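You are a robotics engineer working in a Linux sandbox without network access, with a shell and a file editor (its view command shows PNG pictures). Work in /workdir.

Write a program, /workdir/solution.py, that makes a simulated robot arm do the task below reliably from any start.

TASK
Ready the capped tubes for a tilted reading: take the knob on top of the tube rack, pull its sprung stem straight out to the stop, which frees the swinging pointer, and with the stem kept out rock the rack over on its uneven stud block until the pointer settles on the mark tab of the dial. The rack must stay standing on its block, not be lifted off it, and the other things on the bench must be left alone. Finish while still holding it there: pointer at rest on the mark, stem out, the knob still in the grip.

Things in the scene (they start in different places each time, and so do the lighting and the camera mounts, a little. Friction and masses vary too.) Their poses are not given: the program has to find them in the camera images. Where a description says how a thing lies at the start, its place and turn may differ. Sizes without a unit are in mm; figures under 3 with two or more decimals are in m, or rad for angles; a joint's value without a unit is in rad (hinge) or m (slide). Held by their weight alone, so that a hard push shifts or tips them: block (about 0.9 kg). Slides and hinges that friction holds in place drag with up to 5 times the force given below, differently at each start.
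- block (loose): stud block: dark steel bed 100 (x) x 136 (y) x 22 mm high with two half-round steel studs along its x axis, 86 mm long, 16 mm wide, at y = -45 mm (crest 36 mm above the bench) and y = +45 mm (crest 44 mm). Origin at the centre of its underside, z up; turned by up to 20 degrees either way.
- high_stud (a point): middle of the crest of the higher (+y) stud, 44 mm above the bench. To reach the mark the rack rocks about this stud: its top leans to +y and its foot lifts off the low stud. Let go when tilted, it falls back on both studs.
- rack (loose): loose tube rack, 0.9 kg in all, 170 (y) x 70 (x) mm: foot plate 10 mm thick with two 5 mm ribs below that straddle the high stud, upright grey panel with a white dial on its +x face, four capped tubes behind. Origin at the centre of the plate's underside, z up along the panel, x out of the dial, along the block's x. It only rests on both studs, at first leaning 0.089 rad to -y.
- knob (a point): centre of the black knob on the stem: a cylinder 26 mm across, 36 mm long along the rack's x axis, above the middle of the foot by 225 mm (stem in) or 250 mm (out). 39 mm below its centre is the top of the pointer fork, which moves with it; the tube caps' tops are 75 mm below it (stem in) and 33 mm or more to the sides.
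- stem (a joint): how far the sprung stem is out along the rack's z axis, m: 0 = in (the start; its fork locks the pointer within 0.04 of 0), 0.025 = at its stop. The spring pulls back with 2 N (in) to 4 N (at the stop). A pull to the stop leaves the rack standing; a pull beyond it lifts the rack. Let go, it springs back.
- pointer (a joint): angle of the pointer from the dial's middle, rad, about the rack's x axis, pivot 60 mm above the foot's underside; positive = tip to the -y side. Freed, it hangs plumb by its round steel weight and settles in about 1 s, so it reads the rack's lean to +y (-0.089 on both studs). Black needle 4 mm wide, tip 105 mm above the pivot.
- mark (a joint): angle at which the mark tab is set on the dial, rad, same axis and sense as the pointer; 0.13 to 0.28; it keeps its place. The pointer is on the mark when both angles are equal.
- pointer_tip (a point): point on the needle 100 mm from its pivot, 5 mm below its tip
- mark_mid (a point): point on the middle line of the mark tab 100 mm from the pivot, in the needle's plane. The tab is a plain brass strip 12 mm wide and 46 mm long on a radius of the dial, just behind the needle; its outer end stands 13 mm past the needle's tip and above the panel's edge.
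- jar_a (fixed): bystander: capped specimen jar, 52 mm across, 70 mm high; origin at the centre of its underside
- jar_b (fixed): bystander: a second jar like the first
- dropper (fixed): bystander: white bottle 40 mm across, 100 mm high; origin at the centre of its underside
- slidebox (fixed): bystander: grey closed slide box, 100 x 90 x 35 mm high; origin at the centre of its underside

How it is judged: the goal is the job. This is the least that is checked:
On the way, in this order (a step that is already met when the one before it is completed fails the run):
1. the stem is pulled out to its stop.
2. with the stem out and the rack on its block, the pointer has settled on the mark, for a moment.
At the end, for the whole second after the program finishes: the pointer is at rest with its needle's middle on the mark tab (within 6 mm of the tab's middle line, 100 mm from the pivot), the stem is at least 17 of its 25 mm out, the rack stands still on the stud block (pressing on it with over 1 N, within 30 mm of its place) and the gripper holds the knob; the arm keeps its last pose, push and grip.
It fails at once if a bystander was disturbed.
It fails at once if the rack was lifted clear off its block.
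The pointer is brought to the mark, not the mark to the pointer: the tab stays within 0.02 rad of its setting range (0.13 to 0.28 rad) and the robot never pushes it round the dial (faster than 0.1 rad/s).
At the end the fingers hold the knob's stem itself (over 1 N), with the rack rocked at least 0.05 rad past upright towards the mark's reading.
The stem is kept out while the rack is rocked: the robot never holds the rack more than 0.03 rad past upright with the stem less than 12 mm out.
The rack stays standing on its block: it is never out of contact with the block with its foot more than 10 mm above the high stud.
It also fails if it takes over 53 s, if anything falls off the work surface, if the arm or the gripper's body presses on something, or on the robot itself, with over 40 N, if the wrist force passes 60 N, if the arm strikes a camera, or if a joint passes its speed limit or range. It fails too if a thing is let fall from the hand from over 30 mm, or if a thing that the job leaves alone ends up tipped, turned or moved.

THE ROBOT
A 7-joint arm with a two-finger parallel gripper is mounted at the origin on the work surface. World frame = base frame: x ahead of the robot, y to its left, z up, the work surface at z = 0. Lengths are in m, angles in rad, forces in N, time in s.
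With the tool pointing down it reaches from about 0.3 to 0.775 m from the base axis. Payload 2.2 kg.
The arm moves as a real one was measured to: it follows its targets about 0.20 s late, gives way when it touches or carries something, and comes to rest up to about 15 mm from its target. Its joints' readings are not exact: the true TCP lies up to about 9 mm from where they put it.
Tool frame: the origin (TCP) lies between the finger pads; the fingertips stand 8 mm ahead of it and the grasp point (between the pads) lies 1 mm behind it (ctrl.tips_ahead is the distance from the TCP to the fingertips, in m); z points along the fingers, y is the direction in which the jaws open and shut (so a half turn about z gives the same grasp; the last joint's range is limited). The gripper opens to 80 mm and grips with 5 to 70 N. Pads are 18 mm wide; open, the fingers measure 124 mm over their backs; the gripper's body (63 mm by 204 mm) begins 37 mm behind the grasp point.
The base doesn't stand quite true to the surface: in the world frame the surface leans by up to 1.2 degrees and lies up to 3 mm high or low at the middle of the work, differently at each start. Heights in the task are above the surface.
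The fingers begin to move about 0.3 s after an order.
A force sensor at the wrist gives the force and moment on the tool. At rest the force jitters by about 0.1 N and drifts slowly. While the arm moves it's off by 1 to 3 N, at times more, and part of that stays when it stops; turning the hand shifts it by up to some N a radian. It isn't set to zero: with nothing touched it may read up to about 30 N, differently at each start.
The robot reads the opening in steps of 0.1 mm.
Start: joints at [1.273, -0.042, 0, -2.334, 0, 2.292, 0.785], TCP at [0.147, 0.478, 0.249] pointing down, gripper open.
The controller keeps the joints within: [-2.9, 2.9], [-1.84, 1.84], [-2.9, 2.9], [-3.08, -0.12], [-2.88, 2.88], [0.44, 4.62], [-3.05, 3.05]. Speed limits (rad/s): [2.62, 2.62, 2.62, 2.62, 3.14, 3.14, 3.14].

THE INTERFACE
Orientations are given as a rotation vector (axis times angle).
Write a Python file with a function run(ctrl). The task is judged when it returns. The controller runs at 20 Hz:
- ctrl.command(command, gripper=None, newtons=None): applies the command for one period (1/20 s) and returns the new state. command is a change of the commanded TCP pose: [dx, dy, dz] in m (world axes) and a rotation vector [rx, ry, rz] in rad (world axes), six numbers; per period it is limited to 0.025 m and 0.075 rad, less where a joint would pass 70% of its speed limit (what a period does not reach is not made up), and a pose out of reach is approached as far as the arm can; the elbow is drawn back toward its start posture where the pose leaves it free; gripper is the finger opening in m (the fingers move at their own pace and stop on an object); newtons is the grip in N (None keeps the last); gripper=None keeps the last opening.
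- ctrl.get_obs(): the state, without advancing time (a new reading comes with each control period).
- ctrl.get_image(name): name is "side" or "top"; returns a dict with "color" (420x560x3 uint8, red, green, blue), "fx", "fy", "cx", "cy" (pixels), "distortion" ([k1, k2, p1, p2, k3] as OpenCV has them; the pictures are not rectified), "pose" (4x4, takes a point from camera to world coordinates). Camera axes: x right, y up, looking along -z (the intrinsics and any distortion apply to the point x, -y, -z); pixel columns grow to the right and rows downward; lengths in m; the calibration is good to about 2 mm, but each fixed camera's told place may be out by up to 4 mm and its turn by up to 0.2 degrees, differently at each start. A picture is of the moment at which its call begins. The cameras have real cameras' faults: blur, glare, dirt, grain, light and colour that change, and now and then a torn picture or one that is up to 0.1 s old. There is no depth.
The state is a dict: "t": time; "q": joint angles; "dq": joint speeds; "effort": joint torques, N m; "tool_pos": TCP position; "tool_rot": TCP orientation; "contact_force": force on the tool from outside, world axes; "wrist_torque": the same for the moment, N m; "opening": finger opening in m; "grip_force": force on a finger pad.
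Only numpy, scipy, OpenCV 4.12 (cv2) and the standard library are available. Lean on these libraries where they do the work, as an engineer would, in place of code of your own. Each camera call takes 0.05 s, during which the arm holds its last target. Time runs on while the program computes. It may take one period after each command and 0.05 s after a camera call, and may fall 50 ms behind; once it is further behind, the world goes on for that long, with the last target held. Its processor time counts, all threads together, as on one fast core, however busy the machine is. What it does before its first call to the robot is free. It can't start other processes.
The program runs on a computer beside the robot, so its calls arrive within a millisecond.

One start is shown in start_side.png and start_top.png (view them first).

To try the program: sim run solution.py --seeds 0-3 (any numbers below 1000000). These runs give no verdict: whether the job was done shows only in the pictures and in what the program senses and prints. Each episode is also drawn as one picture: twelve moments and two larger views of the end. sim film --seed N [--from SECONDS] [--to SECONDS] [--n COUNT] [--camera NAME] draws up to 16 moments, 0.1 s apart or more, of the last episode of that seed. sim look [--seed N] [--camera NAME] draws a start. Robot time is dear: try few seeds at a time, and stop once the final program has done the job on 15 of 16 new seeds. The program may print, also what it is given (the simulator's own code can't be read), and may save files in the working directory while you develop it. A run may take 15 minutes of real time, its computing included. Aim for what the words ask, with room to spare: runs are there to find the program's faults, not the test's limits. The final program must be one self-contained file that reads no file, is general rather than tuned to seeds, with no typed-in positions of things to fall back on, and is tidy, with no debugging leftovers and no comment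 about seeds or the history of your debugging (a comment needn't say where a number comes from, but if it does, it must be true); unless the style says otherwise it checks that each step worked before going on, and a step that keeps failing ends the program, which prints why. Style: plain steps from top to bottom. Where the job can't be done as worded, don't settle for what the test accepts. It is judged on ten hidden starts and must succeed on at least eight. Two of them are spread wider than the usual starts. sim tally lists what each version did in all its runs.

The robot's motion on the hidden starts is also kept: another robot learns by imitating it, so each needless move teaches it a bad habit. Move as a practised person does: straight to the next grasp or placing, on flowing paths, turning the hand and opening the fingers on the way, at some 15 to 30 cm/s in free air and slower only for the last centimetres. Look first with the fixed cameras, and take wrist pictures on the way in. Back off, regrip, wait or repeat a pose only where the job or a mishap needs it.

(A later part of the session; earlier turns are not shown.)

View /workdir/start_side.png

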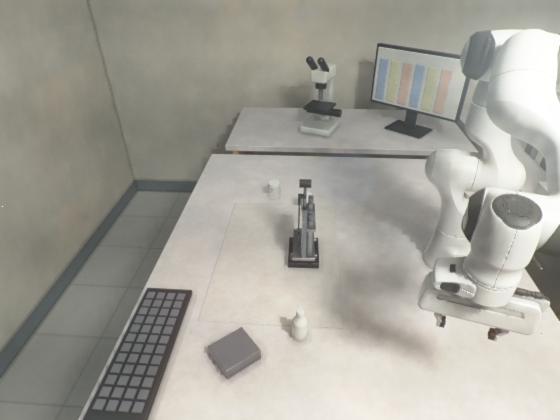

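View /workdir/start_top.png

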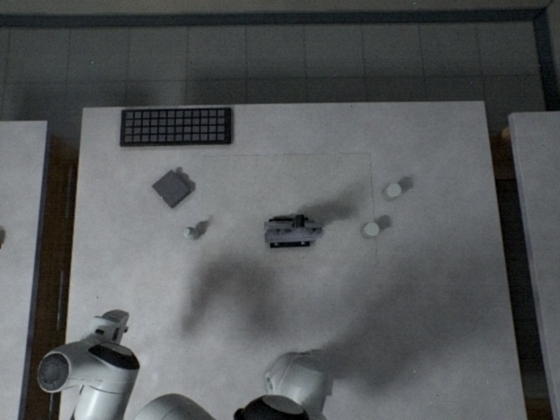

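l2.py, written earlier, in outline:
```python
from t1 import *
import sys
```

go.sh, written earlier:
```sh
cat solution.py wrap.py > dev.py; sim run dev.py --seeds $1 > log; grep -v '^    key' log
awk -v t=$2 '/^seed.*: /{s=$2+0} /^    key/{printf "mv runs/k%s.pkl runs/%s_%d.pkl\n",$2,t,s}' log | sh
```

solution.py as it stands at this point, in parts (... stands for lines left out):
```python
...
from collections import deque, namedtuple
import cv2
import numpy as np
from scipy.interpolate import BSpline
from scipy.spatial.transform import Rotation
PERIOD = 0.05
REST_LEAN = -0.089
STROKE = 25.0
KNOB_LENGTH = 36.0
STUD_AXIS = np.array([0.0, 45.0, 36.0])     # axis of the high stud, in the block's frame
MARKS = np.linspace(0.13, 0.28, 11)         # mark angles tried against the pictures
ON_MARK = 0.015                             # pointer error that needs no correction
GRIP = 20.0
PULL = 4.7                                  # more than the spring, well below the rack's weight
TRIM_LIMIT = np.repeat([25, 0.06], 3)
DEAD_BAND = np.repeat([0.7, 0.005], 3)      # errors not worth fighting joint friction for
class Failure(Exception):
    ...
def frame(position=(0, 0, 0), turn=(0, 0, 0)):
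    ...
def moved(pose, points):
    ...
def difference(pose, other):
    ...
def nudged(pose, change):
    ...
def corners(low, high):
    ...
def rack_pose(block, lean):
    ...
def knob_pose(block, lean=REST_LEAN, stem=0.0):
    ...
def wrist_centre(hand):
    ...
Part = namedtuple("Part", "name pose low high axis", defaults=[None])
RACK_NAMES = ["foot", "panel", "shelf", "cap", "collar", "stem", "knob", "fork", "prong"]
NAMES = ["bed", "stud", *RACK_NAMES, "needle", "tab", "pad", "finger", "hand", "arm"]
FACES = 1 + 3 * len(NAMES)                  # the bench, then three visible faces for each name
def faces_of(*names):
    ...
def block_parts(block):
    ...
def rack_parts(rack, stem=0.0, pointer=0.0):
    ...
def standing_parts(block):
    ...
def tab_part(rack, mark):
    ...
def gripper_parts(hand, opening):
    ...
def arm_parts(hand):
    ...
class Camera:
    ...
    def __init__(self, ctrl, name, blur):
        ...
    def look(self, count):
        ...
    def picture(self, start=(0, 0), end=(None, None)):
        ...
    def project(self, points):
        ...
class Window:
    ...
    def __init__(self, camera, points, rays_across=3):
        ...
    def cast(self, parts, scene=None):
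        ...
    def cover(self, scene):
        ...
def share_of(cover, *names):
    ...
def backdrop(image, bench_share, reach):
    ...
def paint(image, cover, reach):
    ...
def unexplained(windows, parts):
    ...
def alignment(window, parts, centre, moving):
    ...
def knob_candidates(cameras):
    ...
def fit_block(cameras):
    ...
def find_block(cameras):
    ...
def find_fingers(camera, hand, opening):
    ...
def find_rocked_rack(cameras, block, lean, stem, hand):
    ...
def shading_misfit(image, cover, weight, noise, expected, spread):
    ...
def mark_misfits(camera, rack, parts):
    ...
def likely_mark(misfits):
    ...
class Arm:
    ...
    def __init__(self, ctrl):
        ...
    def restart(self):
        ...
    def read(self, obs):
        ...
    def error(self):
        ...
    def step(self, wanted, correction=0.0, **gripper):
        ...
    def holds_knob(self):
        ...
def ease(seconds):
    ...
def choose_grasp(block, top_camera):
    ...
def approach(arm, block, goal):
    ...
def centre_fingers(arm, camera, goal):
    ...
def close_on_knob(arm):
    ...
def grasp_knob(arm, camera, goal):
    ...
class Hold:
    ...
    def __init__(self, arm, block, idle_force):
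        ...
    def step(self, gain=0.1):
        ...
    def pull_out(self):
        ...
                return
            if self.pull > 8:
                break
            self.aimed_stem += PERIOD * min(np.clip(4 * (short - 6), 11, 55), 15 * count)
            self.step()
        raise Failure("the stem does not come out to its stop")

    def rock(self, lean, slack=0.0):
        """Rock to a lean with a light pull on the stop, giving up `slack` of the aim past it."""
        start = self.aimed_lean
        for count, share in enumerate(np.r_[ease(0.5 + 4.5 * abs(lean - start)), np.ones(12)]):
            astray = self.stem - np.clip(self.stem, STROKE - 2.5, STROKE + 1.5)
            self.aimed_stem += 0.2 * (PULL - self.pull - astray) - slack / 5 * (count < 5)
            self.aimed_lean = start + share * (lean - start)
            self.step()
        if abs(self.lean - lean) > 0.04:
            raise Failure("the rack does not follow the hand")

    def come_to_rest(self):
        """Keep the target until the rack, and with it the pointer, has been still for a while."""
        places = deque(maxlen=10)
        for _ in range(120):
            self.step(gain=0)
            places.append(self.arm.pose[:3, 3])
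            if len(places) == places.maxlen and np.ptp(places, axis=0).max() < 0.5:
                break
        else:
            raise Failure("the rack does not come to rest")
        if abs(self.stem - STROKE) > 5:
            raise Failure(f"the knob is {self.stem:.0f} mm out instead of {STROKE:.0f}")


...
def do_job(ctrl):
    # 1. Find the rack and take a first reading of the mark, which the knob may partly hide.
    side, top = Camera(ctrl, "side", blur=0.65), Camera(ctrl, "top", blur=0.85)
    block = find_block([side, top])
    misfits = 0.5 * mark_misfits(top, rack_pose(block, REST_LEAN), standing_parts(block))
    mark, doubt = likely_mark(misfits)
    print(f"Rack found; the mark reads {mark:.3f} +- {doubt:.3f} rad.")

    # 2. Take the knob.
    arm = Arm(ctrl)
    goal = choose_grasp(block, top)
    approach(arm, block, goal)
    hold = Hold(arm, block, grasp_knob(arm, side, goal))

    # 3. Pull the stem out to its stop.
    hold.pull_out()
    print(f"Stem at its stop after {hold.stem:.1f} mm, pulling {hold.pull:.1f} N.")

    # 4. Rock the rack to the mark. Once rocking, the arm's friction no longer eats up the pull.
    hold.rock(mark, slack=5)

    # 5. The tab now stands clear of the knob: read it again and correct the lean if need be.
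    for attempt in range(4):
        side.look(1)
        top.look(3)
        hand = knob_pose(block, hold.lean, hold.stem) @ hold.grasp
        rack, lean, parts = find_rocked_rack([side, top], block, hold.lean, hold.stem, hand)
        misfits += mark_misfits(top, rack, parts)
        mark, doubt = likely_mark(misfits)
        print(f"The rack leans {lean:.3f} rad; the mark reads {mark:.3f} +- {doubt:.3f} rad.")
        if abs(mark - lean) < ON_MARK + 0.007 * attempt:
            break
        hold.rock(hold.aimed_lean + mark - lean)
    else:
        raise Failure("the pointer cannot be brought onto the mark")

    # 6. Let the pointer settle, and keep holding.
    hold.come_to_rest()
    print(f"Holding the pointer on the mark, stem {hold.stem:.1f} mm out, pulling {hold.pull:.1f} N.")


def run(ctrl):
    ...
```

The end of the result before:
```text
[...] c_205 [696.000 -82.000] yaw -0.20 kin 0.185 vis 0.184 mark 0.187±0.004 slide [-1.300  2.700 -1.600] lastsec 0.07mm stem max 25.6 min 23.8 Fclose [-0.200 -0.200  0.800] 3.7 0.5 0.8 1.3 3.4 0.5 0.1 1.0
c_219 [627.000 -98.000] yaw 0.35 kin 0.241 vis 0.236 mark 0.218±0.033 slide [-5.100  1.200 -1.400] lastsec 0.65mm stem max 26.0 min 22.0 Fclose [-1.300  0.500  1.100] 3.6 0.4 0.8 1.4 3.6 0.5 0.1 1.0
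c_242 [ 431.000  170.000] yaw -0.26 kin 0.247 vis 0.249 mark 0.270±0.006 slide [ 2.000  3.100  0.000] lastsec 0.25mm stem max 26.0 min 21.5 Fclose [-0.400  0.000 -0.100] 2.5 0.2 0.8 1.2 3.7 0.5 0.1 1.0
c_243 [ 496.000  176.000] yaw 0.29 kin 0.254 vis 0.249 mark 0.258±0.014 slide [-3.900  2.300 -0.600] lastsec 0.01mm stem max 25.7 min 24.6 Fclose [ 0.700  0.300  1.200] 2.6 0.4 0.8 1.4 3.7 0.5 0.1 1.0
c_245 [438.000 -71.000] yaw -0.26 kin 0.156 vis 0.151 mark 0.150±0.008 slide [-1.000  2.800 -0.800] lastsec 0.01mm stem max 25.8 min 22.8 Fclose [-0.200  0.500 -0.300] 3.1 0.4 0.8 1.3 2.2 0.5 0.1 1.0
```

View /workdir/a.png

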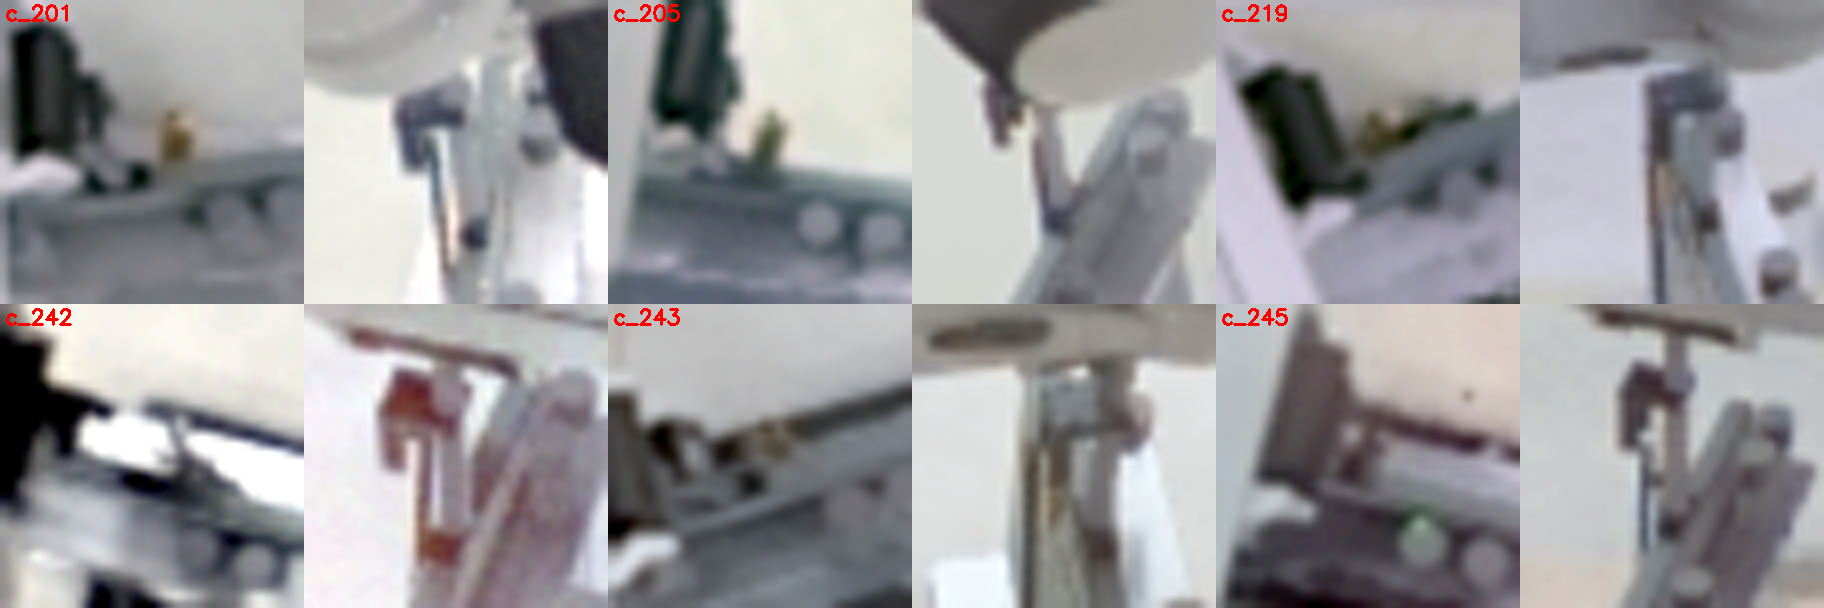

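```bash
cd /workdir; python3 - <<'E'
s=open('solution.py').read()
s=s.replace("misfits = 0.5 * mark_misfits(top,","misfits = mark_misfits(top,")
s=s.replace('''correct the lean if need be.
''','''correct the lean if need be.
    misfits /= 2                            # the first, half-hidden view counts for less
''')
open('solution.py','w').write(s)
E
awk 'length>112' solution.py; python3 -m pyflakes solution.py 2>&1 | head -3; sim run solution.py --seeds 5000-5007
```

```text
seed 5000: ran (10.57 s, 0.38 s of it while the program computed)
  peaks (forces smoothed over 0.04 s; joint_speed as a share of its limit): {'wrist_N': 6.37, 'joint_speed': 0.17}
  printed:
    Rack found; the mark reads 0.169 +- 0.021 rad.
    Stem at its stop after 25.7 mm, pulling 4.9 N.
    The rack leans 0.169 rad; the mark reads 0.167 +- 0.007 rad.
    Holding the pointer on the mark, stem 22.6 mm out, pulling 4.7 N.
seed 5001: ran (12.09 s, 0.39 s of it while the program computed)
  peaks (forces smoothed over 0.04 s; joint_speed as a share of its limit): {'wrist_N': 6.91, 'joint_speed': 0.19}
  printed:
    Rack found; the mark reads 0.175 +- 0.021 rad.
    Stem at its stop after 25.3 mm, pulling 4.7 N.
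    The rack leans 0.170 rad; the mark reads 0.143 +- 0.006 rad.
    The rack leans 0.145 rad; the mark reads 0.142 +- 0.004 rad.
    Holding the pointer on the mark, stem 25.5 mm out, pulling 6.8 N.
seed 5002: ran (10.71 s, 0.41 s of it while the program computed)
  peaks (forces smoothed over 0.04 s; joint_speed as a share of its limit): {'wrist_N': 6.68, 'joint_speed': 0.19}
  printed:
    Rack found; the mark reads 0.257 +- 0.012 rad.
    Stem at its stop after 25.6 mm, pulling 4.7 N.
    The rack leans 0.260 rad; the mark reads 0.262 +- 0.012 rad.
    Holding the pointer on the mark, stem 23.5 mm out, pulling 4.9 N.
seed 5003: ran (12.74 s, 0.39 s of it while the program computed)
  peaks (forces smoothed over 0.04 s; joint_speed as a share of its limit): {'wrist_N': 5.82, 'joint_speed': 0.19}
  printed:
    Rack found; the mark reads 0.224 +- 0.020 rad.
    Stem at its stop after 24.7 mm, pulling 4.7 N.
    The rack leans 0.219 rad; the mark reads 0.236 +- 0.007 rad.
    The rack leans 0.237 rad; the mark reads 0.239 +- 0.005 rad.
    Holding the pointer on the mark, stem 23.4 mm out, pulling 4.9 N.
seed 5004: ran (11.97 s, 0.37 s of it while the program computed)
  peaks (forces smoothed over 0.04 s; joint_speed as a share of its limit): {'wrist_N': 6.61, 'joint_speed': 0.19}
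  printed:
    Rack found; the mark reads 0.169 +- 0.025 rad.
    Stem at its stop after 25.5 mm, pulling 4.7 N.
    The rack leans 0.160 rad; the mark reads 0.138 +- 0.006 rad.
    The rack leans 0.135 rad; the mark reads 0.142 +- 0.005 rad.
    Holding the pointer on the mark, stem 23.5 mm out, pulling 5.5 N.
seed 5005: ran (11.8 s, 0.35 s of it while the program computed)
  peaks (forces smoothed over 0.04 s; joint_speed as a share of its limit): {'wrist_N': 5.99, 'joint_speed': 0.21}
  printed:
    Rack found; the mark reads 0.135 +- 0.005 rad.
    Stem at its stop after 24.6 mm, pulling 5.1 N.
    The rack leans 0.127 rad; the mark reads 0.144 +- 0.002 rad.
    The rack leans 0.147 rad; the mark reads 0.145 +- 0.001 rad.
    Holding the pointer on the mark, stem 24.3 mm out, pulling 4.7 N.
seed 5006: ran (10.46 s, 0.36 s of it while the program computed)
  peaks (forces smoothed over 0.04 s; joint_speed as a share of its limit): {'wrist_N': 6.65, 'joint_speed': 0.19}
  printed:
    Rack found; the mark reads 0.199 +- 0.009 rad.
    Stem at its stop after 25.7 mm, pulling 5.4 N.
    The rack leans 0.197 rad; the mark reads 0.199 +- 0.009 rad.
    Holding the pointer on the mark, stem 23.6 mm out, pulling 4.4 N.
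seed 5007: ran (12.78 s, 0.38 s of it while the program computed)
  peaks (forces smoothed over 0.04 s; joint_speed as a share of its limit): {'wrist_N': 6.73, 'joint_speed': 0.18}
  printed:
    Rack found; the mark reads 0.244 +- 0.029 rad.
    Stem at its stop after 25.5 mm, pulling 5.0 N.
    The rack leans 0.244 rad; the mark reads 0.226 +- 0.006 rad.
    The rack leans 0.226 rad; the mark reads 0.224 +- 0.005 rad.
    Holding the pointer on the mark, stem 25.4 mm out, pulling 5.2 N.
seed 5000 drawn, picture: /workdir/pics/film_57_5000.png
seed 5001 drawn, picture: /workdir/pics/film_57_5001.png
seed 5002 drawn, picture: /workdir/pics/film_57_5002.png
seed 5003 drawn, picture: /workdir/pics/film_57_5003.png
seed 5004 drawn, picture: /workdir/pics/film_57_5004.png
seed 5005 drawn, picture: /workdir/pics/film_57_5005.png
seed 5006 drawn, picture: /workdir/pics/film_57_5006.png
seed 5007 drawn, picture: /workdir/pics/film_57_5007.png
8 run
```

```bash
cd /workdir; sh go.sh 5001 c | grep -v drawn; cat > t5.py <<'E'
import sys; fs=sys.argv[1:]; sys.argv=sys.argv[:1]
from l2 import *
for f in fs:
    ev,pics,B=loadrun(f); C=[e for e in ev if e[0]=='cmd']; cl=[e for e in C if e[1]=='close_on_knob']; f0=np.mean([e[3]['contact_force'] for e in cl[-8:-3]],0); G=cl[-1][3]['tool_pos']*1e3; K=knob_pose(B)[:3,3]; cmd=pics[0].hand[:3,3].copy()
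    def st(P): x,y,z=moved(np.linalg.inv(B),P-G+K)-STUD_AXIS; out=np.sqrt(y*y+z*z-45.2**2); return x,np.arctan2(y,z)+np.arctan2(45.2,out),out-233
    for i,e in enumerate(C):
        cmd=cmd+e[2][:3]*1e3; a=st(e[3]['tool_pos']*1e3)
        if i%3==0 and a[2]>20 and e[1]!='approach': print('%-12s %.2f'%(e[1],e[3]['t']),'cmd %.1f %.3f %.1f'%st(cmd),'pos %.1f %.3f %.1f'%a,(f0-e[3]['contact_force'])@rack_pose(B,a[1])[:3,:3])
E
python3 t5.py c_5001
```

```text
seed 5001: ran (13.46 s, 0.36 s of it while the program computed)
  peaks (forces smoothed over 0.04 s; joint_speed as a share of its limit): {'wrist_N': 6.87, 'joint_speed': 0.19}
  printed:
    Rack found; the mark reads 0.175 +- 0.021 rad.
    Stem at its stop after 25.6 mm, pulling 5.4 N.
    The rack leans 0.172 rad; the mark reads 0.142 +- 0.006 rad.
    The rack leans 0.140 rad; the mark reads 0.141 +- 0.005 rad.
    Holding the pointer on the mark, stem 25.4 mm out, pulling 5.9 N.
1 run
pull_out     5.89 cmd 0.6 -0.098 42.9 pos -0.2 -0.092 22.9 [ 0.3  0.8  4.2]
pull_out     6.04 cmd 0.6 -0.098 44.6 pos -0.2 -0.092 24.3 [ 0.2  1.2  4.6]
pull_out     6.19 cmd 0.6 -0.098 46.2 pos -0.1 -0.092 25.0 [ 0.5  1.3  4.5]
rock         6.34 cmd 0.6 -0.097 46.2 pos -0.1 -0.091 25.6 [-0.4  1.1  6.0]
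rock         6.49 cmd 0.6 -0.088 42.5 pos 0.0 -0.092 25.6 [-0.1  1.3  5.6]
rock         6.64 cmd 0.6 -0.069 41.0 pos 0.2 -0.087 25.5 [-0.5  1.7  4.4]
rock         6.79 cmd 0.6 -0.043 41.0 pos 0.2 -0.074 25.4 [-0.9  1.5  5.1]
rock         6.94 cmd 0.6 -0.012 40.6 pos -1.0 -0.051 25.4 [-0.2  0.7  5.8]
rock         7.09 cmd 0.9 0.022 40.0 pos -3.4 -0.021 25.2 [-0.1 -0.0  5.8]
rock         7.24 cmd 1.9 0.056 39.2 pos -5.2 0.015 24.9 [-0.8  0.9  6.6]
rock         7.39 cmd 3.3 0.088 38.3 pos -5.3 0.051 25.0 [-0.3  0.3  5.7]
rock         7.54 cmd 4.7 0.117 37.6 pos -4.6 0.082 25.0 [-0.7  0.1  4.4]
rock         7.69 cmd 5.8 0.140 37.6 pos -3.7 0.111 25.1 [ 0.6 -0.1  4.8]
rock         7.84 cmd 6.6 0.156 37.7 pos -2.7 0.136 25.0 [ 1.0  0.4  4.4]
rock         7.99 cmd 7.1 0.162 37.9 pos -1.8 0.155 24.8 [ 0.4  0.6  3.9]
rock         8.14 cmd 7.3 0.163 38.1 pos -0.8 0.165 24.4 [ 1.4  0.6  4.2]
rock         8.29 cmd 7.3 0.165 38.4 pos -0.1 0.167 24.4 [ 0.9  0.5  4.5]
rock         8.44 cmd 7.3 0.166 38.6 pos 0.3 0.168 24.5 [ 1.0  0.6  4.3]
rock         8.59 cmd 7.3 0.167 38.8 pos 0.3 0.171 24.7 [ 1.2  0.3  4.2]
rock         9.01 cmd 7.3 0.164 39.0 pos 0.2 0.173 24.9 [ 1.0  0.3  4.4]
rock         9.16 cmd 7.3 0.155 39.2 pos 0.3 0.170 25.0 [ 0.6 -0.1  4.9]
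rock         9.31 cmd 7.3 0.146 39.2 pos 0.5 0.162 25.2 [ 1.0 -0.3  4.6]
rock         9.46 cmd 7.3 0.140 39.1 pos 0.8 0.153 25.5 [ 0.5  0.2  6.1]
rock         9.61 cmd 7.3 0.141 38.3 pos 1.1 0.146 25.6 [ 0.3 -0.3  6.8]
rock         9.76 cmd 7.1 0.141 37.2 pos 1.3 0.145 25.6 [ 0.4 -0.1  6.6]
rock         9.91 cmd 6.9 0.141 36.1 pos 1.7 0.145 25.5 [ 0.5 -0.7  6.2]
rock         10.06 cmd 6.5 0.141 35.2 pos 2.5 0.144 25.5 [ 0.5 -0.6  6.0]
come_to_rest 10.46 cmd 6.3 0.141 34.9 pos 3.6 0.143 25.4 [ 0.8 -0.4  5.8]
come_to_rest 10.61 cmd 6.3 0.141 34.9 pos 3.6 0.143 25.4 [ 0.7 -0.2  5.9]
come_to_rest 10.76 cmd 6.3 0.141 34.9 pos 3.6 0.142 25.4 [ 0.7 -0.3  5.8]
after        10.86 cmd 6.3 0.141 34.9 pos 3.7 0.142 25.4 [ 0.9 -0.4  5.9]
run          11.01 cmd 6.3 0.141 34.9 pos 3.7 0.142 25.4 [ 0.7 -0.2  5.9]
run          11.16 cmd 6.3 0.141 34.9 pos 3.8 0.142 25.4 [ 0.7 -0.5  5.9]
run          11.31 cmd 6.3 0.141 34.9 pos 3.8 0.141 25.4 [ 0.8 -0.5  5.8]
run          11.46 cmd 6.3 0.141 34.9 pos 3.9 0.141 25.4 [ 0.5 -0.5  6.1]
run          11.61 cmd 6.3 0.141 34.9 pos 3.9 0.141 25.4 [ 0.6 -0.4  6.0]
run          11.76 cmd 6.3 0.141 34.9 pos 3.9 0.141 25.4 [ 0.7 -0.5  6.2]
```

```bash
cd /workdir; python3 - <<'E'
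s=open('solution.py').read()
a=s.index('    def rock(self'); b=s.index('        if abs(self.stem - STROKE) > 5:')
s=s[:a]+'''    def pull_error(self):
        """How much more pull is wanted. The travel keeps the drifting force sensor in check."""
        return PULL - self.pull - (self.stem - np.clip(self.stem, STROKE - 2.5, STROKE + 1.5))

    def rock(self, lean):
        """Rock to a lean with a light pull on the stop."""
        start = self.aimed_lean
        # On leaving the pull, and on turning back, joint friction lets go and the pull would rise.
        slack = 5 if start == REST_LEAN or lean < start else 0
        for count, share in enumerate(np.r_[ease(0.5 + 4.5 * abs(lean - start)), np.ones(12)]):
            self.aimed_stem += 0.2 * self.pull_error() - slack / 5 * (count < 5)
            self.aimed_lean = start + share * (lean - start)
            self.step()
        if abs(self.lean - lean) > 0.04:
            raise Failure("the rack does not follow the hand")

    def come_to_rest(self):
        """Wait until the pull is right and the rack, and with it the pointer, has kept still."""
        places = deque(maxlen=10)
        for _ in range(160):
            if abs(self.pull_error()) > 0.8:
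                self.aimed_stem += 0.3 * self.pull_error()
                places.clear()
            self.step(gain=0)
            places.append(self.arm.pose[:3, 3])
            if len(places) == places.maxlen and np.ptp(places, axis=0).max() < 0.5:
                break
        else:
            raise Failure("the rack does not come to rest")
'''+s[b:]
s=s.replace('''mark. Once rocking, the arm's friction no longer eats up the pull.
    hold.rock(mark, slack=5)''','''mark.
    hold.rock(mark)''')
open('solution.py','w').write(s)
E
sh go.sh 5001,5004 c | grep -v drawn; python3 t5.py c_5001 | tail -22; python3 chk.py c_5001 c_5004
```

```text
seed 5001: ran (13.44 s, 0.34 s of it while the program computed)
  peaks (forces smoothed over 0.04 s; joint_speed as a share of its limit): {'wrist_N': 6.32, 'joint_speed': 0.19}
  printed:
    Rack found; the mark reads 0.175 +- 0.021 rad.
    Stem at its stop after 25.6 mm, pulling 5.4 N.
    The rack leans 0.172 rad; the mark reads 0.142 +- 0.006 rad.
    The rack leans 0.142 rad; the mark reads 0.141 +- 0.005 rad.
    Holding the pointer on the mark, stem 24.5 mm out, pulling 4.6 N.
seed 5004: ran (13.27 s, 0.37 s of it while the program computed)
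  peaks (forces smoothed over 0.04 s; joint_speed as a share of its limit): {'wrist_N': 6.63, 'joint_speed': 0.19}
  printed:
    Rack found; the mark reads 0.169 +- 0.025 rad.
    Stem at its stop after 25.5 mm, pulling 4.7 N.
    The rack leans 0.160 rad; the mark reads 0.142 +- 0.007 rad.
    The rack leans 0.144 rad; the mark reads 0.139 +- 0.005 rad.
    Holding the pointer on the mark, stem 22.5 mm out, pulling 4.6 N.
2 run
rock         8.14 cmd 7.3 0.163 38.1 pos -0.8 0.165 24.4 [ 1.4  0.6  4.2]
rock         8.29 cmd 7.3 0.165 38.4 pos -0.1 0.167 24.4 [ 0.9  0.5  4.5]
rock         8.44 cmd 7.3 0.166 38.6 pos 0.3 0.168 24.5 [ 1.0  0.6  4.3]
rock         8.59 cmd 7.3 0.167 38.8 pos 0.3 0.171 24.7 [ 1.2  0.3  4.2]
rock         8.99 cmd 7.3 0.164 36.1 pos 0.2 0.173 24.9 [ 1.0  0.3  4.4]
rock         9.14 cmd 7.3 0.155 34.3 pos 0.3 0.169 24.4 [ 0.8  0.1  4.6]
rock         9.29 cmd 7.3 0.146 34.6 pos 0.5 0.161 23.8 [ 0.5 -0.8  4.5]
rock         9.44 cmd 7.4 0.141 34.7 pos 0.9 0.151 24.0 [ 0.8 -0.1  4.3]
rock         9.59 cmd 7.2 0.142 34.7 pos 1.4 0.145 24.2 [ 0.9  0.2  4.8]
rock         9.74 cmd 7.0 0.142 34.8 pos 1.7 0.144 24.3 [ 1.0  0.2  4.4]
rock         9.89 cmd 6.7 0.142 34.9 pos 2.0 0.144 24.3 [ 0.9 -0.1  4.8]
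rock         10.04 cmd 6.2 0.142 34.9 pos 2.7 0.144 24.4 [ 1.2 -0.2  4.6]
come_to_rest 10.44 cmd 6.0 0.142 35.0 pos 3.6 0.143 24.5 [ 0.9 -0.1  4.7]
come_to_rest 10.59 cmd 6.0 0.142 35.0 pos 3.6 0.143 24.5 [ 1.1  0.1  4.6]
come_to_rest 10.74 cmd 6.0 0.142 35.0 pos 3.6 0.143 24.5 [ 0.9 -0.0  4.5]
after        10.84 cmd 6.0 0.142 35.0 pos 3.6 0.142 24.5 [ 1.1 -0.2  4.7]
run          10.99 cmd 6.0 0.142 35.0 pos 3.6 0.142 24.5 [ 0.9 -0.1  4.6]
run          11.14 cmd 6.0 0.142 35.0 pos 3.7 0.142 24.6 [ 1.0 -0.1  4.7]
run          11.29 cmd 6.0 0.142 35.0 pos 3.8 0.141 24.6 [ 0.9 -0.2  4.8]
run          11.44 cmd 6.0 0.142 35.0 pos 3.8 0.141 24.6 [ 0.9 -0.1  4.7]
run          11.59 cmd 6.0 0.142 35.0 pos 3.8 0.141 24.6 [ 0.8 -0.2  4.8]
run          11.74 cmd 6.0 0.142 35.0 pos 3.9 0.141 24.6 [ 0.9 -0.2  4.8]
c_5001 [ 560.000   52.000] yaw 0.05 kin 0.141 vis 0.139 mark 0.139±0.006 slide [ 2.700  0.900 -0.500] lastsec 0.44mm stem max 25.6 min 23.8 Fclose [-0.900 -0.100  3.300] 3.1 0.3 0.8 1.5 3.5 0.5 0.1 1.0
c_5004 [ 550.000   27.000] yaw 0.11 kin 0.148 vis 0.142 mark 0.139±0.006 slide [-8.300  2.400 -1.200] lastsec 0.12mm stem max 25.8 min 21.9 Fclose [ 0.900  0.300  1.600] 3.1 0.4 0.8 1.3 3.4 0.5 0.1 1.0
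```

```bash
cd /workdir; sim run solution.py --seeds 7000-7007 > f1; sim run solution.py --seeds 7008-7015 > f2; cat f1 f2 | grep -v 'printed:' | sed 's/(forces smoothed.*limit)//'
```

```text
seed 7000: ran (11.98 s, 0.43 s of it while the program computed)
  peaks : {'wrist_N': 6.66, 'joint_speed': 0.17}
    Rack found; the mark reads 0.169 +- 0.022 rad.
    Stem at its stop after 25.3 mm, pulling 4.8 N.
    The rack leans 0.159 rad; the mark reads 0.140 +- 0.008 rad.
    The rack leans 0.141 rad; the mark reads 0.135 +- 0.005 rad.
    Holding the pointer on the mark, stem 22.7 mm out, pulling 4.4 N.
seed 7001: ran (10.41 s, 0.36 s of it while the program computed)
  peaks : {'wrist_N': 5.96, 'joint_speed': 0.2}
    Rack found; the mark reads 0.256 +- 0.012 rad.
    Stem at its stop after 24.7 mm, pulling 4.8 N.
    The rack leans 0.241 rad; the mark reads 0.255 +- 0.012 rad.
    Holding the pointer on the mark, stem 23.2 mm out, pulling 4.5 N.
seed 7002: ran (12.42 s, 0.42 s of it while the program computed)
  peaks : {'wrist_N': 6.75, 'joint_speed': 0.2}
    Rack found; the mark reads 0.233 +- 0.032 rad.
    Stem at its stop after 25.7 mm, pulling 5.3 N.
    The rack leans 0.228 rad; the mark reads 0.271 +- 0.006 rad.
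    The rack leans 0.274 rad; the mark reads 0.270 +- 0.006 rad.
    Holding the pointer on the mark, stem 23.7 mm out, pulling 5.2 N.
seed 7003: ran (12.13 s, 0.53 s of it while the program computed)
  peaks : {'wrist_N': 6.18, 'joint_speed': 0.18}
    Rack found; the mark reads 0.191 +- 0.030 rad.
    Stem at its stop after 24.6 mm, pulling 4.8 N.
    The rack leans 0.185 rad; the mark reads 0.137 +- 0.006 rad.
    The rack leans 0.146 rad; the mark reads 0.138 +- 0.005 rad.
    Holding the pointer on the mark, stem 25.3 mm out, pulling 4.5 N.
seed 7004: ran (11.43 s, 0.43 s of it while the program computed)
  peaks : {'wrist_N': 5.84, 'joint_speed': 0.17}
    Rack found; the mark reads 0.145 +- 0.014 rad.
    Stem at its stop after 24.6 mm, pulling 5.2 N.
    The rack leans 0.143 rad; the mark reads 0.170 +- 0.006 rad.
    The rack leans 0.174 rad; the mark reads 0.177 +- 0.007 rad.
    Holding the pointer on the mark, stem 22.5 mm out, pulling 4.6 N.
seed 7005: ran (11.87 s, 0.47 s of it while the program computed)
  peaks : {'wrist_N': 6.22, 'joint_speed': 0.21}
    Rack found; the mark reads 0.240 +- 0.013 rad.
    Stem at its stop after 24.8 mm, pulling 4.7 N.
    The rack leans 0.237 rad; the mark reads 0.213 +- 0.011 rad.
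    The rack leans 0.218 rad; the mark reads 0.210 +- 0.007 rad.
    Holding the pointer on the mark, stem 23.1 mm out, pulling 4.7 N.
seed 7006: ran (12.27 s, 0.42 s of it while the program computed)
  peaks : {'wrist_N': 7.49, 'joint_speed': 0.21}
    Rack found; the mark reads 0.199 +- 0.046 rad.
    Stem at its stop after 24.9 mm, pulling 4.8 N.
    The rack leans 0.188 rad; the mark reads 0.168 +- 0.011 rad.
    The rack leans 0.169 rad; the mark reads 0.172 +- 0.008 rad.
    Holding the pointer on the mark, stem 23.1 mm out, pulling 4.6 N.
seed 7007: ran (11.68 s, 0.43 s of it while the program computed)
  peaks : {'wrist_N': 6.25, 'joint_speed': 0.23}
    Rack found; the mark reads 0.206 +- 0.021 rad.
    Stem at its stop after 24.6 mm, pulling 5.0 N.
    The rack leans 0.196 rad; the mark reads 0.227 +- 0.006 rad.
    The rack leans 0.237 rad; the mark reads 0.236 +- 0.003 rad.
    Holding the pointer on the mark, stem 24.8 mm out, pulling 5.0 N.
seed 7000 drawn, picture: /workdir/pics/film_68_7000.png
seed 7001 drawn, picture: /workdir/pics/film_68_7001.png
seed 7002 drawn, picture: /workdir/pics/film_68_7002.png
seed 7003 drawn, picture: /workdir/pics/film_68_7003.png
seed 7004 drawn, picture: /workdir/pics/film_68_7004.png
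seed 7005 drawn, picture: /workdir/pics/film_68_7005.png
seed 7006 drawn, picture: /workdir/pics/film_68_7006.png
seed 7007 drawn, picture: /workdir/pics/film_68_7007.png
8 run
seed 7008: ran (11.76 s, 0.41 s of it while the program computed)
  peaks : {'wrist_N': 6.46, 'joint_speed': 0.18}
    Rack found; the mark reads 0.164 +- 0.022 rad.
    Stem at its stop after 24.8 mm, pulling 4.7 N.
    The rack leans 0.158 rad; the mark reads 0.178 +- 0.014 rad.
    The rack leans 0.181 rad; the mark reads 0.183 +- 0.008 rad.
    Holding the pointer on the mark, stem 22.7 mm out, pulling 4.7 N.
seed 7009: ran (12.17 s, 0.38 s of it while the program computed)
  peaks : {'wrist_N': 6.84, 'joint_speed': 0.19}
    Rack found; the mark reads 0.166 +- 0.026 rad.
    Stem at its stop after 25.6 mm, pulling 4.5 N.
    The rack leans 0.155 rad; the mark reads 0.180 +- 0.010 rad.
    The rack leans 0.186 rad; the mark reads 0.173 +- 0.007 rad.
    Holding the pointer on the mark, stem 24.9 mm out, pulling 4.9 N.
seed 7010: ran (12.48 s, 0.38 s of it while the program computed)
  peaks : {'wrist_N': 6.51, 'joint_speed': 0.19}
    Rack found; the mark reads 0.182 +- 0.036 rad.
    Stem at its stop after 24.6 mm, pulling 4.7 N.
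    The rack leans 0.174 rad; the mark reads 0.269 +- 0.009 rad.
    The rack leans 0.277 rad; the mark reads 0.276 +- 0.004 rad.
    Holding the pointer on the mark, stem 24.4 mm out, pulling 4.4 N.
seed 7011: ran (12.52 s, 0.42 s of it while the program computed)
  peaks : {'wrist_N': 5.63, 'joint_speed': 0.28}
    Rack found; the mark reads 0.181 +- 0.023 rad.
    Stem at its stop after 24.7 mm, pulling 4.9 N.
    The rack leans 0.170 rad; the mark reads 0.188 +- 0.005 rad.
    The rack leans 0.195 rad; the mark reads 0.189 +- 0.003 rad.
    Holding the pointer on the mark, stem 24.9 mm out, pulling 4.7 N.
seed 7012: ran (10.62 s, 0.37 s of it while the program computed)
  peaks : {'wrist_N': 6.12, 'joint_speed': 0.25}
    Rack found; the mark reads 0.169 +- 0.014 rad.
    Stem at its stop after 24.5 mm, pulling 5.0 N.
    The rack leans 0.159 rad; the mark reads 0.160 +- 0.006 rad.
    Holding the pointer on the mark, stem 23.7 mm out, pulling 4.5 N.
seed 7013: ran (12.17 s, 0.42 s of it while the program computed)
  peaks : {'wrist_N': 6.19, 'joint_speed': 0.17}
    Rack found; the mark reads 0.254 +- 0.013 rad.
    Stem at its stop after 24.6 mm, pulling 4.8 N.
    The rack leans 0.253 rad; the mark reads 0.272 +- 0.007 rad.
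    The rack leans 0.273 rad; the mark reads 0.276 +- 0.004 rad.
    Holding the pointer on the mark, stem 24.4 mm out, pulling 5.1 N.
seed 7014: ran (11.26 s, 0.31 s of it while the program computed)
  peaks : {'wrist_N': 6.34, 'joint_speed': 0.18}
    Rack found; the mark reads 0.265 +- 0.015 rad.
    Stem at its stop after 24.9 mm, pulling 4.9 N.
    The rack leans 0.259 rad; the mark reads 0.255 +- 0.007 rad.
    Holding the pointer on the mark, stem 22.9 mm out, pulling 4.8 N.
seed 7015: ran (11.62 s, 0.47 s of it while the program computed)
  peaks : {'wrist_N': 7.03, 'joint_speed': 0.16}
    Rack found; the mark reads 0.185 +- 0.017 rad.
    Stem at its stop after 24.9 mm, pulling 4.7 N.
    The rack leans 0.183 rad; the mark reads 0.220 +- 0.007 rad.
    The rack leans 0.222 rad; the mark reads 0.223 +- 0.005 rad.
    Holding the pointer on the mark, stem 23.2 mm out, pulling 5.1 N.
seed 7008 drawn, picture: /workdir/pics/film_76_7008.png
seed 7009 drawn, picture: /workdir/pics/film_76_7009.png
seed 7010 drawn, picture: /workdir/pics/film_76_7010.png
seed 7011 drawn, picture: /workdir/pics/film_76_7011.png
seed 7012 drawn, picture: /workdir/pics/film_76_7012.png
seed 7013 drawn, picture: /workdir/pics/film_76_7013.png
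seed 7014 drawn, picture: /workdir/pics/film_76_7014.png
seed 7015 drawn, picture: /workdir/pics/film_76_7015.png
8 run
```

View /workdir/pics/film_76_7010.png

```bash
cd /workdir; sim tally; for s in $(seq 7000 7015); do f=$(sim film --seed $s --camera top --n 2 | awk '{print $2}'); cp $f data/end_$s.png; done
python3 - <<'E'
import cv2,numpy as np
T=[]
for s in range(7000,7016):
    im=cv2.imread('data/end_%d.png'%s); h,w=im.shape[:2]; a,b=im[:,:w//2],im[:,w//2:]
    g=np.log(a.mean(2)+5); r=cv2.blur(cv2.morphologyEx(g,cv2.MORPH_BLACKHAT,np.ones((41,41),'u1')),(45,27)); r[:172]=0; r[290:]=0; r[:,:245]=0; r[:,385:]=0
    v,u=np.unravel_index(r.argmax(),r.shape); c=b[v-42:v+22,u-40:u+30].astype('f4'); c=(c/np.percentile(c,85,axis=(0,1)))**.8*215; m=c.mean(2,keepdims=True); c=m+2*(c-m)
    t=cv2.resize(c.clip(0,255).astype('u1'),None,fx=6.5,fy=6.5,interpolation=cv2.INTER_CUBIC); cv2.putText(t,str(s),(5,20),0,.7,(0,0,255),2); T.append(t)
cv2.imwrite('a.png',np.vstack([np.hstack(T[i:i+4]) for i in range(0,16,4)]))
E
```

View /workdir/a.png

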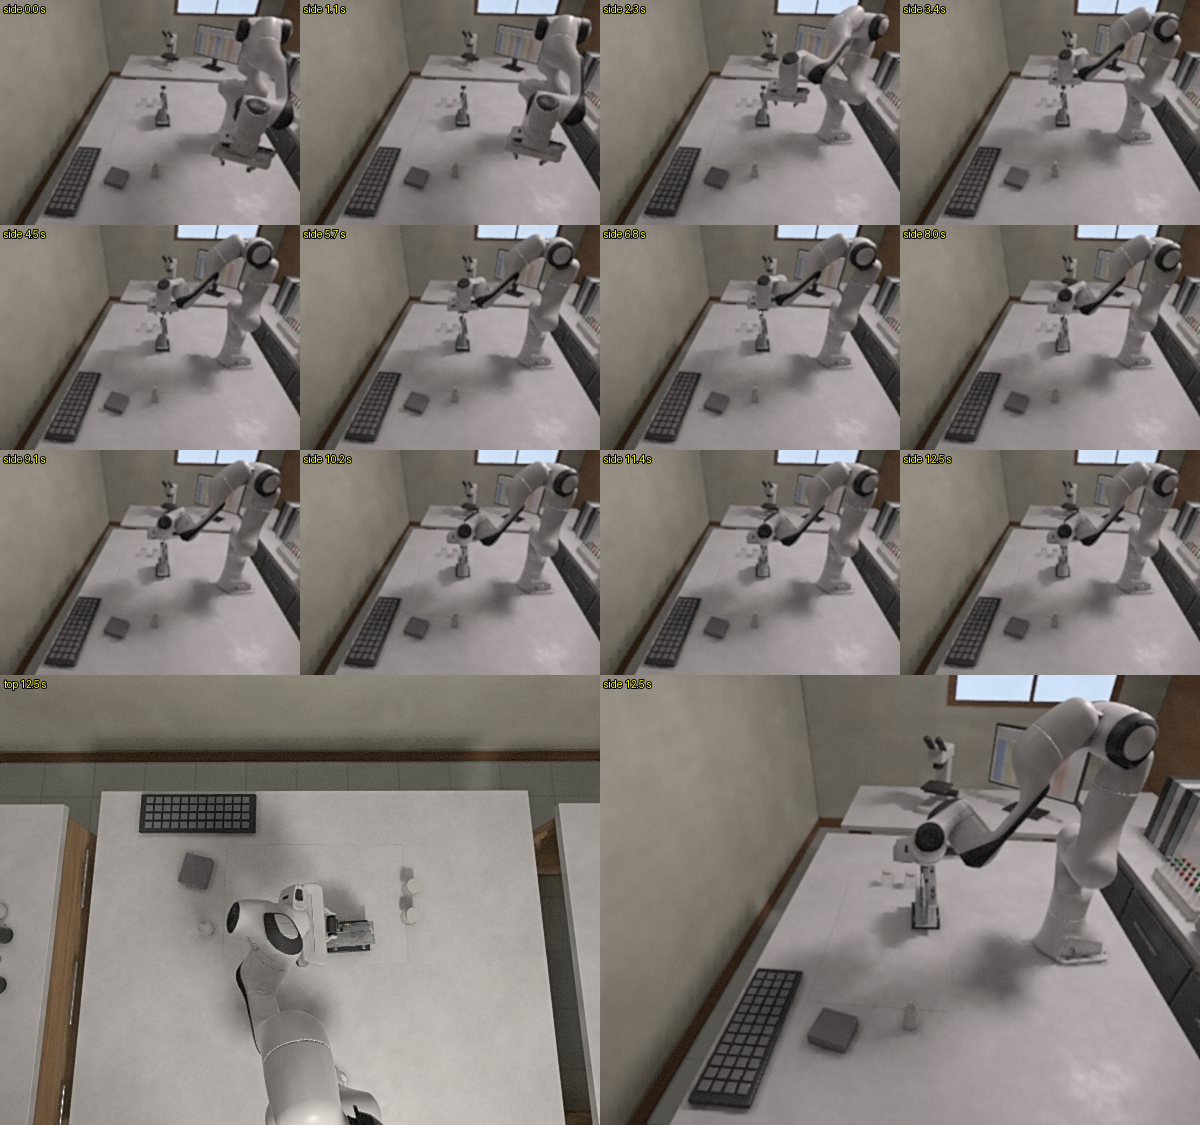

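```text
version 1, cap.py: 4 runs, on seeds 0-3; peak wrist force 0 N, highest fall 0 mm
version 2, cap.py: 16 runs, on seeds 4-19; peak wrist force 0 N, highest fall 0 mm
version 3, e1.py: 2 runs, on seeds 0,2; peak wrist force 5 N, highest fall 0 mm
version 4, dev.py: 3 runs, on seeds 1-2,5; peak wrist force 6 N, highest fall 0 mm
version 5, dev.py: 4 runs, on seeds 1-3,5; peak wrist force 8 N, highest fall 0 mm
version 6, dev.py: 8 runs, on seeds 0,6,9-10,13-14,16-17; peak wrist force 7 N, highest fall 0 mm
version 7, dev.py: 6 runs, on seeds 100-105; peak wrist force 7 N, highest fall 0 mm
version 8, dev.py: 6 runs, on seeds 201,205,219,242-243,245; peak wrist force 7 N, highest fall 0 mm
version 9, solution.py: 8 runs, on seeds 5000-5007; peak wrist force 7 N, highest fall 0 mm
version 10, dev.py: 1 runs, on seeds 5001; peak wrist force 7 N, highest fall 0 mm
version 11, dev.py: 2 runs, on seeds 5001,5004; peak wrist force 7 N, highest fall 0 mm
version 12, solution.py as it stands: 16 runs, on seeds 7000-7015; peak wrist force 8 N, highest fall 0 mm
```

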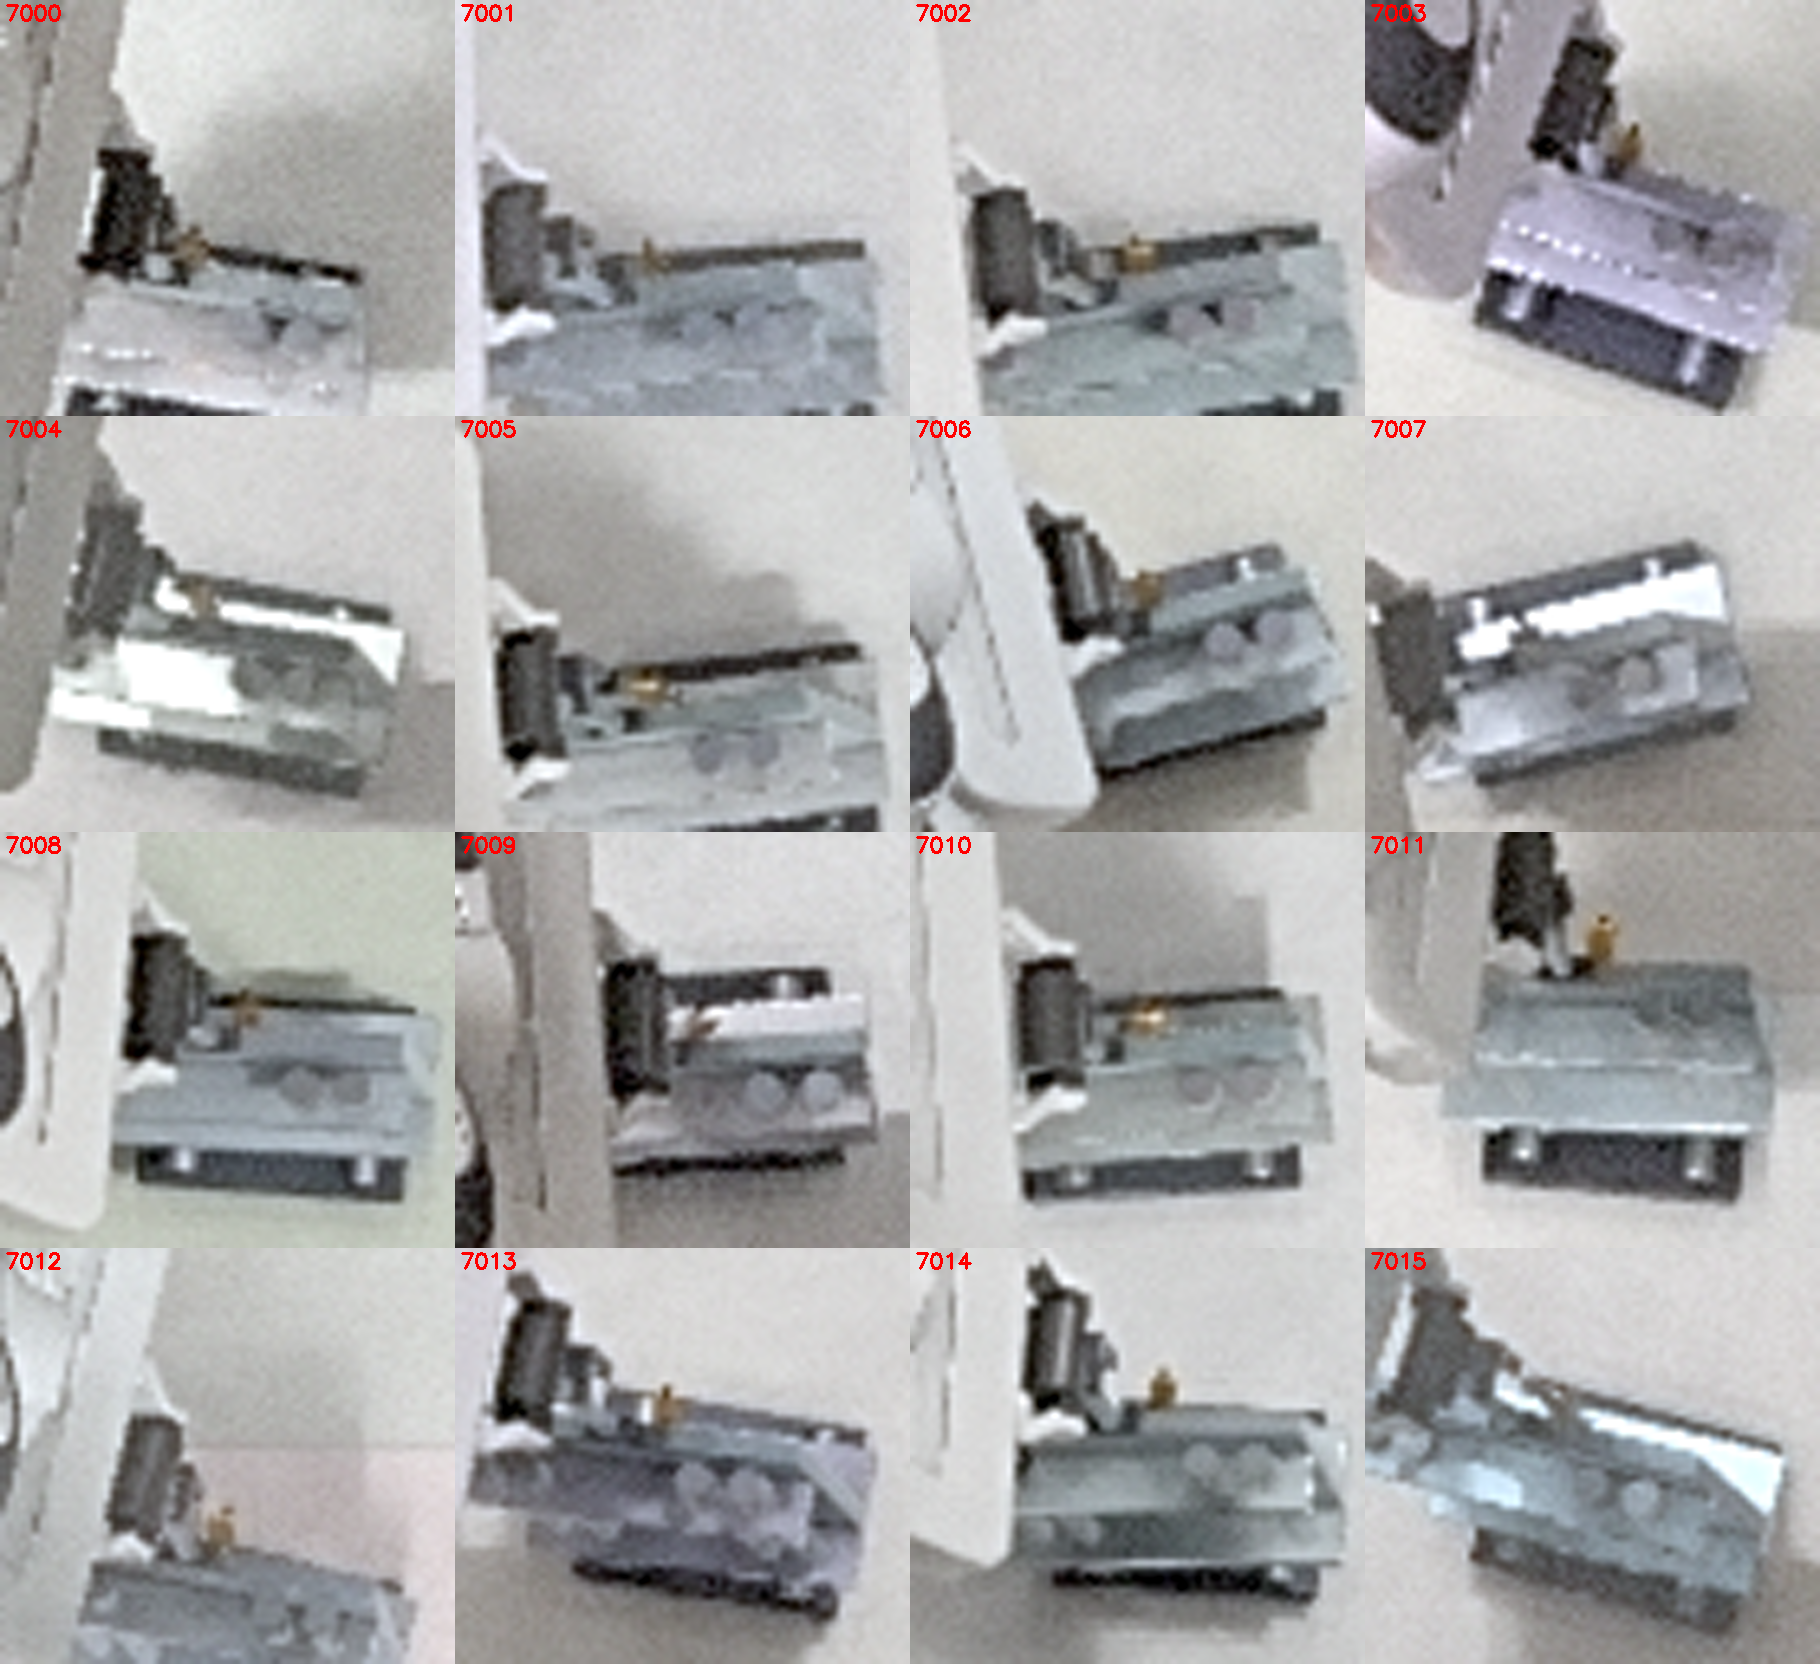

